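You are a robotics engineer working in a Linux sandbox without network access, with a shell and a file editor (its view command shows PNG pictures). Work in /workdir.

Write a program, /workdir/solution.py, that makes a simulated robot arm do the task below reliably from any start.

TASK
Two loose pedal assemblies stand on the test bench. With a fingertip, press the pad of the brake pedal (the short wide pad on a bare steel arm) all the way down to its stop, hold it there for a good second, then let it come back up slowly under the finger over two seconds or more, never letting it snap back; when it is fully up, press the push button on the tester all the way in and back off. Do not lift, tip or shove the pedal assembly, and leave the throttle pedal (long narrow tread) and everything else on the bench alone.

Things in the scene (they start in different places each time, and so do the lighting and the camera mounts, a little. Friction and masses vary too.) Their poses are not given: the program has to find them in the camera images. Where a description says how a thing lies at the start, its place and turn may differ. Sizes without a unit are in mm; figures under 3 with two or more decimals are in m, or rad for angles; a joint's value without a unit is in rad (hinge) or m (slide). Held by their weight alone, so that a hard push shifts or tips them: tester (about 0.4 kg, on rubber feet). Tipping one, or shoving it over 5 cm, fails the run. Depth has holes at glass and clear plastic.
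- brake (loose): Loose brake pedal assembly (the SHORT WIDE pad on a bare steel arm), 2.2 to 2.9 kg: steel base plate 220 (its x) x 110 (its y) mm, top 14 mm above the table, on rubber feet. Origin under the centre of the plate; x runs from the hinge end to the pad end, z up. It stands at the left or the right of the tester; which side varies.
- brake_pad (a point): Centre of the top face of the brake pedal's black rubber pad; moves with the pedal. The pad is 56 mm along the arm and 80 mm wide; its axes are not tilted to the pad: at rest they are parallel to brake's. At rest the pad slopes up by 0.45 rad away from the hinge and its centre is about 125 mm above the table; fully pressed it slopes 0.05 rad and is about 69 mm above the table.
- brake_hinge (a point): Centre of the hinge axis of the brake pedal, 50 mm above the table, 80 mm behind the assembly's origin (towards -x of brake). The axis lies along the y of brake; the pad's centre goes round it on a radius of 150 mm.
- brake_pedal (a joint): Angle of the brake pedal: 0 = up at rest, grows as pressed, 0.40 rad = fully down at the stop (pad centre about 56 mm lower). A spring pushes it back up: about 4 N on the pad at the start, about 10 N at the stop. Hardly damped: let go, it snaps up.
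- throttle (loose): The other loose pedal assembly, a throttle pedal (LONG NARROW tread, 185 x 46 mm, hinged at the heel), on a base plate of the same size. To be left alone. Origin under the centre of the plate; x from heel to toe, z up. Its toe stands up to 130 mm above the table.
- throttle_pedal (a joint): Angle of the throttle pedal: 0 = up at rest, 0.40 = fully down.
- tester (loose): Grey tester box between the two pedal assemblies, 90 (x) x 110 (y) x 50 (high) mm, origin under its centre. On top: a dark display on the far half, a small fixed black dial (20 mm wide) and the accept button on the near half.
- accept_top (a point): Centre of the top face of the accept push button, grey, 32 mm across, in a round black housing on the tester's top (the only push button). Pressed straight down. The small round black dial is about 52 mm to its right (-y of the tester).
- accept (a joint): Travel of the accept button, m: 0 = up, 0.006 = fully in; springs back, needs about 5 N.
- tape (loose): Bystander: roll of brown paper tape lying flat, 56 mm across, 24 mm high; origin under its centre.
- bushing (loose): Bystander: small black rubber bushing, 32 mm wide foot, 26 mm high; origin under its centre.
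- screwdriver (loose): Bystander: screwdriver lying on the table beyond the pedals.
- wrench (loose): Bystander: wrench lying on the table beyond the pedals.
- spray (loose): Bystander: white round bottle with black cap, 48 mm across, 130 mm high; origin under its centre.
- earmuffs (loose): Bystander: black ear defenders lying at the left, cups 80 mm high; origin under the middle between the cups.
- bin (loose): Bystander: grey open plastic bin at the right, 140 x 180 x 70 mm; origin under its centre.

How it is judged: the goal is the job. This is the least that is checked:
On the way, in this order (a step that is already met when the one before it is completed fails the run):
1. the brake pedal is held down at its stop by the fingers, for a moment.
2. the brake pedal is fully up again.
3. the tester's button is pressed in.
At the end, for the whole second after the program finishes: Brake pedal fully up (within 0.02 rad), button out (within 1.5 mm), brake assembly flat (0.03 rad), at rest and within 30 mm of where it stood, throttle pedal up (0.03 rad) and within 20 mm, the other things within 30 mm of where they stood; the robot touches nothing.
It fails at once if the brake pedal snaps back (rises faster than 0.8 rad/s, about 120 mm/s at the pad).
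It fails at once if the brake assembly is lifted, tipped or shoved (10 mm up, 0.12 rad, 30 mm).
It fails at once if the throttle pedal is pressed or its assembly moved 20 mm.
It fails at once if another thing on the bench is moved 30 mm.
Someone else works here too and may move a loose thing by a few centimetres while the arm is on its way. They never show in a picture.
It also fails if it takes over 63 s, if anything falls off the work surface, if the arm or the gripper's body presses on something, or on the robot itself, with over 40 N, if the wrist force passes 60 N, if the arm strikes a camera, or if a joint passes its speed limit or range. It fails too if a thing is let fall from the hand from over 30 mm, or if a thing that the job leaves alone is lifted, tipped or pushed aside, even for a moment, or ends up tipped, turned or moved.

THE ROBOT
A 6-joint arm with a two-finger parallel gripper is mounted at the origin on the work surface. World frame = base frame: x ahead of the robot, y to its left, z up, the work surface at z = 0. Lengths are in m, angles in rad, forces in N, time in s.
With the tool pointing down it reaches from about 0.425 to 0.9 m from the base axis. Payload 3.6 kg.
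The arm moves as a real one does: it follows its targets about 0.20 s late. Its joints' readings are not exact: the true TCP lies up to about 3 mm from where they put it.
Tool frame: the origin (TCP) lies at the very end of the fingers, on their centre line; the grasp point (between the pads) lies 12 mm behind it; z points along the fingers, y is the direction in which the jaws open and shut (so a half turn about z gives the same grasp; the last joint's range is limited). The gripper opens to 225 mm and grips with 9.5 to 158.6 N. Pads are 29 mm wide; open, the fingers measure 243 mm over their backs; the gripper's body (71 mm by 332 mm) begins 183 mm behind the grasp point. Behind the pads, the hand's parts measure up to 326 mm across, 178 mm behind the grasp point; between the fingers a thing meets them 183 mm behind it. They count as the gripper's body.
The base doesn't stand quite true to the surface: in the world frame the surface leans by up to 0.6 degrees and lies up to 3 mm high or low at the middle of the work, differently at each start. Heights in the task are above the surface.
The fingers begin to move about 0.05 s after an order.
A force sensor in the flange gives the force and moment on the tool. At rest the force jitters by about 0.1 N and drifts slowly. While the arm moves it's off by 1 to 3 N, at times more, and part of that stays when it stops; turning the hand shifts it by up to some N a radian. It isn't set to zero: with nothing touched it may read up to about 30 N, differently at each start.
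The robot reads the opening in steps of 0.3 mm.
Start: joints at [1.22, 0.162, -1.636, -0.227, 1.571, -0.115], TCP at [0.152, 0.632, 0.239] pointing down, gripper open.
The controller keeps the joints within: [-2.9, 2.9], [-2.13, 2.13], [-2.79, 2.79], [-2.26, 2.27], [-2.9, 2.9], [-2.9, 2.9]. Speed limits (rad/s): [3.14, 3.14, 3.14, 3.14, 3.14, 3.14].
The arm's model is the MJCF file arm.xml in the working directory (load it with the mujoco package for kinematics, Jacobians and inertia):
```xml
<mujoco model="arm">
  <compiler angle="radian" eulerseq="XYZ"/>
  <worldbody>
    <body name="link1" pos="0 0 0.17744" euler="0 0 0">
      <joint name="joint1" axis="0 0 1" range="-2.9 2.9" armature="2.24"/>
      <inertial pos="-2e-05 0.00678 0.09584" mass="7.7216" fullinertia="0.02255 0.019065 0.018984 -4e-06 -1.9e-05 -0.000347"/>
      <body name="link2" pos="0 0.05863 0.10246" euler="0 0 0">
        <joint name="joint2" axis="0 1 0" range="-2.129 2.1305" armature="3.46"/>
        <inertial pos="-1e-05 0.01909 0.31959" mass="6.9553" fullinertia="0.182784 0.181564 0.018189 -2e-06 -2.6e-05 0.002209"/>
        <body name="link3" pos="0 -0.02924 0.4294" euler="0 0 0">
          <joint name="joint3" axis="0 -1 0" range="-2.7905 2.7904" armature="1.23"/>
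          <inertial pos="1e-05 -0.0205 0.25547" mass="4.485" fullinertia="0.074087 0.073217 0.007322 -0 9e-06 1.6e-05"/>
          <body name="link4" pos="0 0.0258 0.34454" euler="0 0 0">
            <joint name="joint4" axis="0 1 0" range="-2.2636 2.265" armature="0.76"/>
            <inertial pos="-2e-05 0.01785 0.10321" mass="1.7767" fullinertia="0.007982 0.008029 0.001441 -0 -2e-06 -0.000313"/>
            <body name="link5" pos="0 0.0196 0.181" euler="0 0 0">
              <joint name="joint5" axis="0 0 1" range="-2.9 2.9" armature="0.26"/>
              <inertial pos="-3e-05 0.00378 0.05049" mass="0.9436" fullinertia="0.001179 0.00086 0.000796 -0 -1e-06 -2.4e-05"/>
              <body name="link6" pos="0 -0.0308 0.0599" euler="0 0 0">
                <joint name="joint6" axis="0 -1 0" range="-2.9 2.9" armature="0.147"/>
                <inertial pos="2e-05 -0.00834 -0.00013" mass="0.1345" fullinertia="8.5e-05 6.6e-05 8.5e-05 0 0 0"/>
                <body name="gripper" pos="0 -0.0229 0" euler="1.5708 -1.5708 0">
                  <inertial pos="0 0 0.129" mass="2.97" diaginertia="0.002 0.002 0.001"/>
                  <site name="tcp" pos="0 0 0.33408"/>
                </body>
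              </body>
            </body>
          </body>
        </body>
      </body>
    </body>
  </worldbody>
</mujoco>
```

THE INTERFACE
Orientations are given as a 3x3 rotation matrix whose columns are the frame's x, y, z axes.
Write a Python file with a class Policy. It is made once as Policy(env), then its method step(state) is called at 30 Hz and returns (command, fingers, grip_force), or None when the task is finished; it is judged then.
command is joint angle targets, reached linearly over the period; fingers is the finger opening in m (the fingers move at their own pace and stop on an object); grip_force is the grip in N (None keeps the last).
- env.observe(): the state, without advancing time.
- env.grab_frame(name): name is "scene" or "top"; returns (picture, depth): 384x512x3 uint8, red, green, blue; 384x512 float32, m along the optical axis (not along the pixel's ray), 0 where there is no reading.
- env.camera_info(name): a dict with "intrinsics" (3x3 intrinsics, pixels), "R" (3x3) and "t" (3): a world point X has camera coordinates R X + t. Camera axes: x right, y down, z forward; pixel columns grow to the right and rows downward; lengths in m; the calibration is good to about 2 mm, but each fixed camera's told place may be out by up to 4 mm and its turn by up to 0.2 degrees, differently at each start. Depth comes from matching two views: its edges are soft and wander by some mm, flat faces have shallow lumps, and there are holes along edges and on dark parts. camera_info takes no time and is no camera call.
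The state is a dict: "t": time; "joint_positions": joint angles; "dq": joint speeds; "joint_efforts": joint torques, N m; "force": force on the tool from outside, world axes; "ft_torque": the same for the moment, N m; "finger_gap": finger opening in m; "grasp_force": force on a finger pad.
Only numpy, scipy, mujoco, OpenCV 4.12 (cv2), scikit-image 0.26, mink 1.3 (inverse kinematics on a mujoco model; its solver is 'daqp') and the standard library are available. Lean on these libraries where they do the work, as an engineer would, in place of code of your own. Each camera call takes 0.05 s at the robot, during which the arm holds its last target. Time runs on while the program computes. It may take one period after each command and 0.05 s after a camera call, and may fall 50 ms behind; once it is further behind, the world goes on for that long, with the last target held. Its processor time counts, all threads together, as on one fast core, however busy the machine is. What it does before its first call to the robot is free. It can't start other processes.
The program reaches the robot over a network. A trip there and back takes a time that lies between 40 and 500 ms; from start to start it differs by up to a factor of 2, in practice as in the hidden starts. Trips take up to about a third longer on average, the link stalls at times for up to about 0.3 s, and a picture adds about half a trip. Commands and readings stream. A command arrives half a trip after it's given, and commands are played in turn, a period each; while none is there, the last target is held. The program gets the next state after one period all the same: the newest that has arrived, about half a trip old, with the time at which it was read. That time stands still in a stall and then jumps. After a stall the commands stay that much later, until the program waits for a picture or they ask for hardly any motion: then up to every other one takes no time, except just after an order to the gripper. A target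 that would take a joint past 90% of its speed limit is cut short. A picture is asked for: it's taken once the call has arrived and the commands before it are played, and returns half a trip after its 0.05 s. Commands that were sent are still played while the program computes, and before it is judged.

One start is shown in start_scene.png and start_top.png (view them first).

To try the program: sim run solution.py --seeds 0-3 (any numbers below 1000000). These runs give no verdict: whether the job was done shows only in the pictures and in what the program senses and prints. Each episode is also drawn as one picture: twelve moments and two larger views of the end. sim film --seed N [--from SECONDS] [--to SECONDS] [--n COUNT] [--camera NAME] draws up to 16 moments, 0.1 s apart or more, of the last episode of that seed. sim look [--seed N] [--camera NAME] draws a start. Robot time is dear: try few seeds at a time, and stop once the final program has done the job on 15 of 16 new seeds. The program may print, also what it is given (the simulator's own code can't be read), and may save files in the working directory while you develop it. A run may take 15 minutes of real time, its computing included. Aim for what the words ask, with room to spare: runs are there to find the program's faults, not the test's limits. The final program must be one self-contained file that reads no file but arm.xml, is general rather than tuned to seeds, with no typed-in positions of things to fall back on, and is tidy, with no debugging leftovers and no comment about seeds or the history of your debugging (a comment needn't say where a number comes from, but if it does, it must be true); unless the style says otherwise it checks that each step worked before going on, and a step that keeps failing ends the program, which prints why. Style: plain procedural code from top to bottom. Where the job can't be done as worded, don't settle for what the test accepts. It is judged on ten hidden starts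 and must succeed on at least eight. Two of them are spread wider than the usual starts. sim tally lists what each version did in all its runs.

```bash
cd /workdir; ls -la; sim --help; nproc
```

View /workdir/start_scene.png

View /workdir/start_top.png

```text
total 544
drwxr-xr-x  3 agent agent   4096 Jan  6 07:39 .
drwxr-xr-x 23 root  root    4096 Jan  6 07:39 ..
-rw-r--r--  1 agent agent   2094 Jan  1  1970 arm.xml
drwxr-xr-x  2 agent agent   4096 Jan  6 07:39 pics
-rw-r--r--  1 agent agent 279214 Jan  1  1970 start_scene.png
-rw-r--r--  1 agent agent 255614 Jan  1  1970 start_top.png
usage: sim [-h] {run,look,film,tally} ...

positional arguments:
  {run,look,film,tally}

options:
  -h, --help            show this help message and exit
4
```

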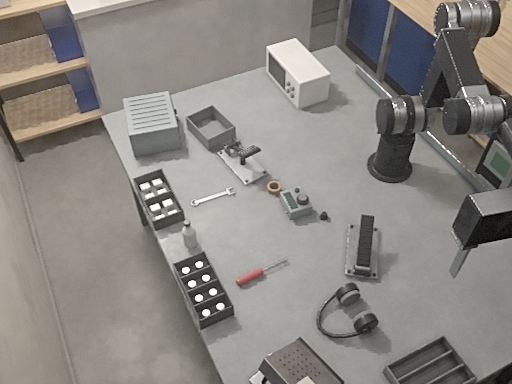

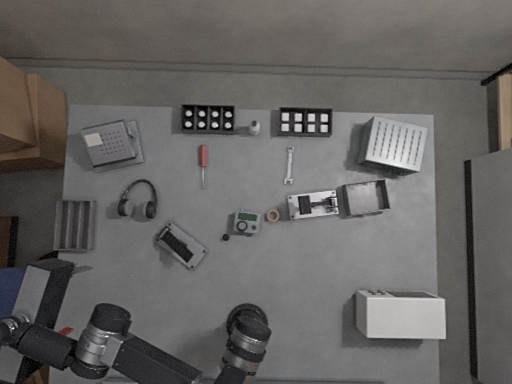

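```bash
cd /workdir; for c in run look film tally; do sim $c --help; done; ls pics; python -c "import matplotlib; print(matplotlib.__version__)"; python -V; pip list 2>/dev/null
```

```text
usage: sim run [-h] [--seeds SEEDS] [--film] program

positional arguments:
  program

options:
  -h, --help     show this help message and exit
  --seeds SEEDS
  --film
usage: sim look [-h] [--seed SEED] [--camera CAMERA]

options:
  -h, --help       show this help message and exit
  --seed SEED
  --camera CAMERA
usage: sim film [-h] [--seed SEED] [--from START] [--to STOP] [--n N]
                [--camera CAMERA]

options:
  -h, --help       show this help message and exit
  --seed SEED
  --from START
  --to STOP
  --n N
  --camera CAMERA
usage: sim tally [-h] [program]

positional arguments:
  program

options:
  -h, --help  show this help message and exit
Python 3.13.15
Traceback (most recent call last):
  File "<string>", line 1, in <module>
    import matplotlib; print(matplotlib.__version__)
    ^^^^^^^^^^^^^^^^^
ModuleNotFoundError: No module named 'matplotlib'
```

```bash
cd /workdir; mkdir -p data; cat > capture.py <<'E'
import numpy as np, pickle, time, glob
class Policy:
    def __init__(s, env):
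        s.env=env
    def step(s, st):
        env=s.env
        d={'st':st}
        for c in ('top','scene'):
            d[c+'_info']=env.camera_info(c)
            d[c]=[env.grab_frame(c) for _ in range(3)]
            print(c, env.observe()['t'])
        n=len(glob.glob('/workdir/data/cap*.pkl'))
        pickle.dump(d,open(f'/workdir/data/cap{n:02d}.pkl','wb'))
        if n==0: print(st, d['top_info'], d['scene_info'])
        return None
E
sim run capture.py --seeds 0-3; ls data pics; sim look --seed 1
```

```text
seed 0: ran (2.41 s)
  peaks (forces smoothed over 0.04 s; joint_speed as a share of its limit): {'wrist_N': 0.29, 'joint_speed': 0.0}
  printed:
    top 0.5083
    scene 1.0667
seed 1: ran (2.08 s)
  peaks (forces smoothed over 0.04 s; joint_speed as a share of its limit): {'wrist_N': 0.3, 'joint_speed': 0.0}
  printed:
    top 0.3667
    scene 0.7583
    {'t': 0.0, 'joint_positions': array([ 1.21970642,  0.16184634, -1.63629368, -0.22643128,  1.57080572,
           -0.11529518]), 'dq': array([-3.97298500e-04,  4.06483138e-04, -1.49901608e-03, -3.35109937e-05,
            2.27453920e-03,  1.56970558e-03]), 'joint_efforts': array([-4.34576543e-01, -5.93956494e+01,  4.59490123e+01, -1.10694694e+01,
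           -1.97178469e-02,  3.98253982e-03]), 'force': array([ 1.3064486 , -8.50146218, -3.83393359]), 'ft_torque': array([-0.08844827,  0.03271297, -0.08709949]), 'grasp_force': 0.0, 'finger_gap': 0.22479} {'intrinsics': array([[348.91701685,   0.        , 255.10378777],
           [  0.        , 348.91701685, 189.41362596],
           [  0.        ,   0.        ,   1.        ]]), 'R': array([[-2.01681397e-02, -9.99794772e-01, -1.91298657e-03],
           [-9.94459712e-01,  2.02578805e-02, -1.03147954e-01],
           [ 1.03165538e-01, -1.77914265e-04, -9.94664185e-01]]), 't': array([0.00718447, 0.59627944, 1.5293068 ])} {'intrinsics': array([[513.30377799,   0.        , 259.98089711],
           [  0.        , 513.30377799, 196.75795513],
           [  0.        ,   0.        ,   1.        ]]), 'R': array([[-0.88800146,  0.459694  ,  0.01161208],
           [ 0.34977546,  0.69163148, -0.63190428],
           [-0.29851389, -0.5570703 , -0.77495944]]), 't': array([ 0.50977193, -0.15542267,  2.09014989])}
seed 2: ran (2.07 s)
  peaks (forces smoothed over 0.04 s; joint_speed as a share of its limit): {'wrist_N': 0.26, 'joint_speed': 0.0}
  printed:
    top 0.3583
    scene 0.7417
seed 3: ran (2.17 s)
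  peaks (forces smoothed over 0.04 s; joint_speed as a share of its limit): {'wrist_N': 0.3, 'joint_speed': 0.0}
  printed:
    top 0.4
    scene 0.8333
4 run
data:
cap00.pkl
cap01.pkl
cap02.pkl
cap03.pkl

pics:
picture: /workdir/pics/look_1.png
```

```bash
cd /workdir; cat > view.py <<'E'
import pickle,numpy as np,cv2,sys
def cloud(info,dep):
    K,R,t=info['intrinsics'],info['R'],info['t']
    v,u=np.mgrid[:384,:512]
    P=np.stack([(u-K[0,2])/K[0,0]*dep,(v-K[1,2])/K[1,1]*dep,dep],-1)
    return (P-t)@R
def proj(info,X):
    p=info['intrinsics']@(info['R']@X+info['t']); return p[:2]/p[2]
for n in map(int,sys.argv[1:]):
    d=pickle.load(open(f'data/cap{n:02d}.pkl','rb'))
    rows=[]
    for c in ('top','scene'):
        info=d[c+'_info']; im,dep=d[c][0]
        print(c,-info['R'].T@info['t'])
        P=cloud(info,dep)
        z=np.clip((P[...,2]+.02)/.17*255,0,255).astype(np.uint8)
        zc=cv2.applyColorMap(z,cv2.COLORMAP_TURBO); zc[dep==0]=0
        u,v=proj(info,np.array([.58,0,0.03])).astype(int)
        w,h=(100,50) if c=='top' else (100,75)
        f=lambda a:cv2.resize(a[v-h:v+h,u-w:u+w],None,fx=4.5,fy=4.5,interpolation=cv2.INTER_NEAREST)
        rows.append(np.hstack([f(im[...,::-1]),f(zc)]))
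    cv2.imwrite(f'pics/v{n}.png',np.vstack(rows))
E
python view.py 0 1 2 3
```

View /workdir/pics/v0.png

View /workdir/pics/v2.png

View /workdir/pics/look_1.png

```text
top [ 0.43534901 -0.00462428  1.58266545]
scene [1.13098001 1.03751655 1.51564963]
top [ 0.4294568  -0.00906326  1.58210263]
scene [1.11962236 1.04287543 1.55224435]
top [4.29131645e-01 1.42831637e-03 1.58381350e+00]
scene [1.13370354 1.05248084 1.55280198]
top [ 0.43754612 -0.02400054  1.56149281]
scene [1.11675822 1.04998472 1.56578036]
```

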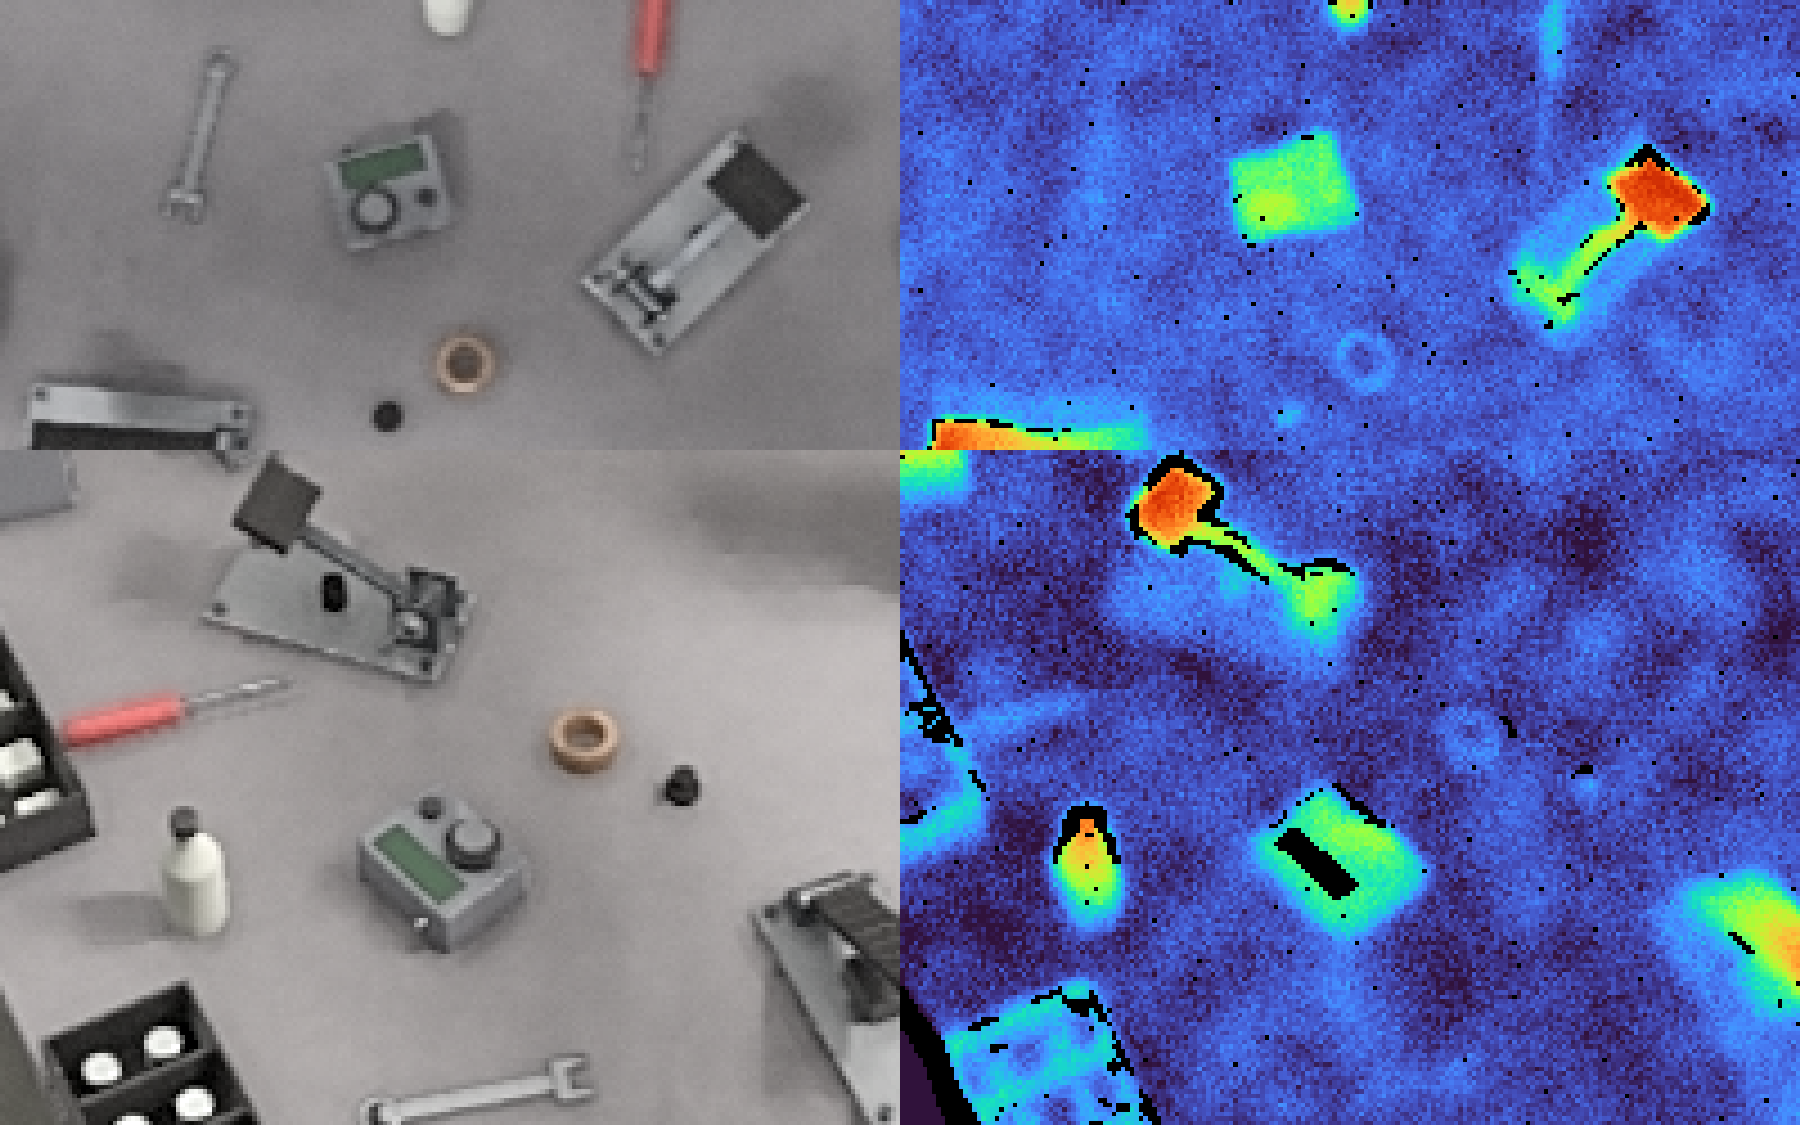

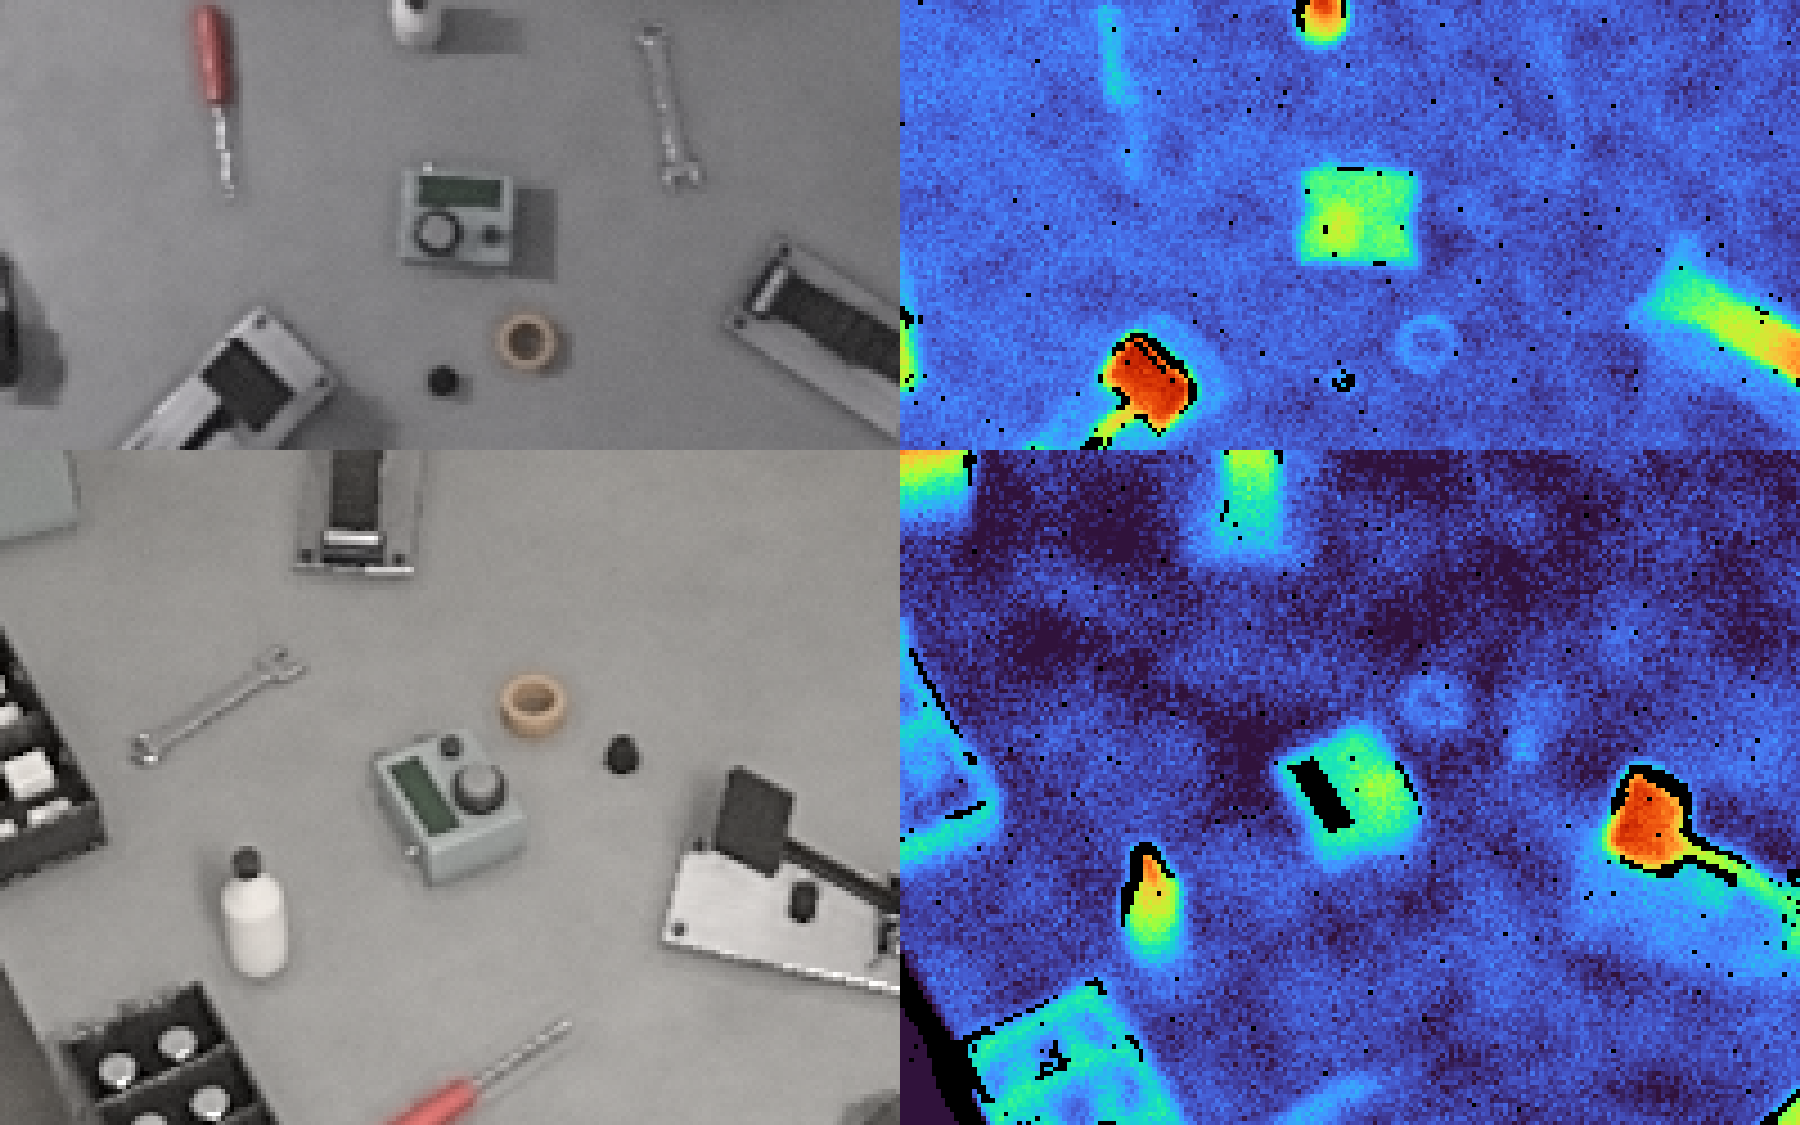

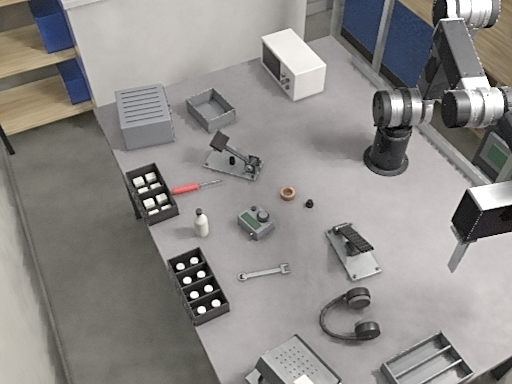

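```bash
cd /workdir; sed -i 's/range(3)/range(2)/; /print/d' capture.py; sim run capture.py --seeds 4-15 | grep -c ran; sim look --seed 1 --camera x
cat > view2.py <<'E'
import pickle,numpy as np,cv2,glob
ims=[]
for f in sorted(glob.glob('data/cap*.pkl')):
    d=pickle.load(open(f,'rb'))
    ims.append(cv2.resize(d['top'][0][0][120:310,90:420,::-1],None,fx=1.5,fy=1.5,interpolation=cv2.INTER_CUBIC))
cv2.imwrite('pics/all.png',np.vstack([np.hstack(ims[i:i+4]) for i in range(0,16,4)]))
d=pickle.load(open('data/cap02.pkl','rb'))
a,b=d['top'][0][1],d['top'][1][1]
m=(a>0)&(b>0); print(np.std((a-b)[m]), np.median(abs(a-b)[m]), np.std(cv2.GaussianBlur(np.where(m,a-b,0),(0,0),3)[150:250,200:300]))
E
python view2.py
```

View /workdir/pics/all.png

```text
12
0.009625379 0.004981756 0.0019177485
refused: cameras: scene, top
```

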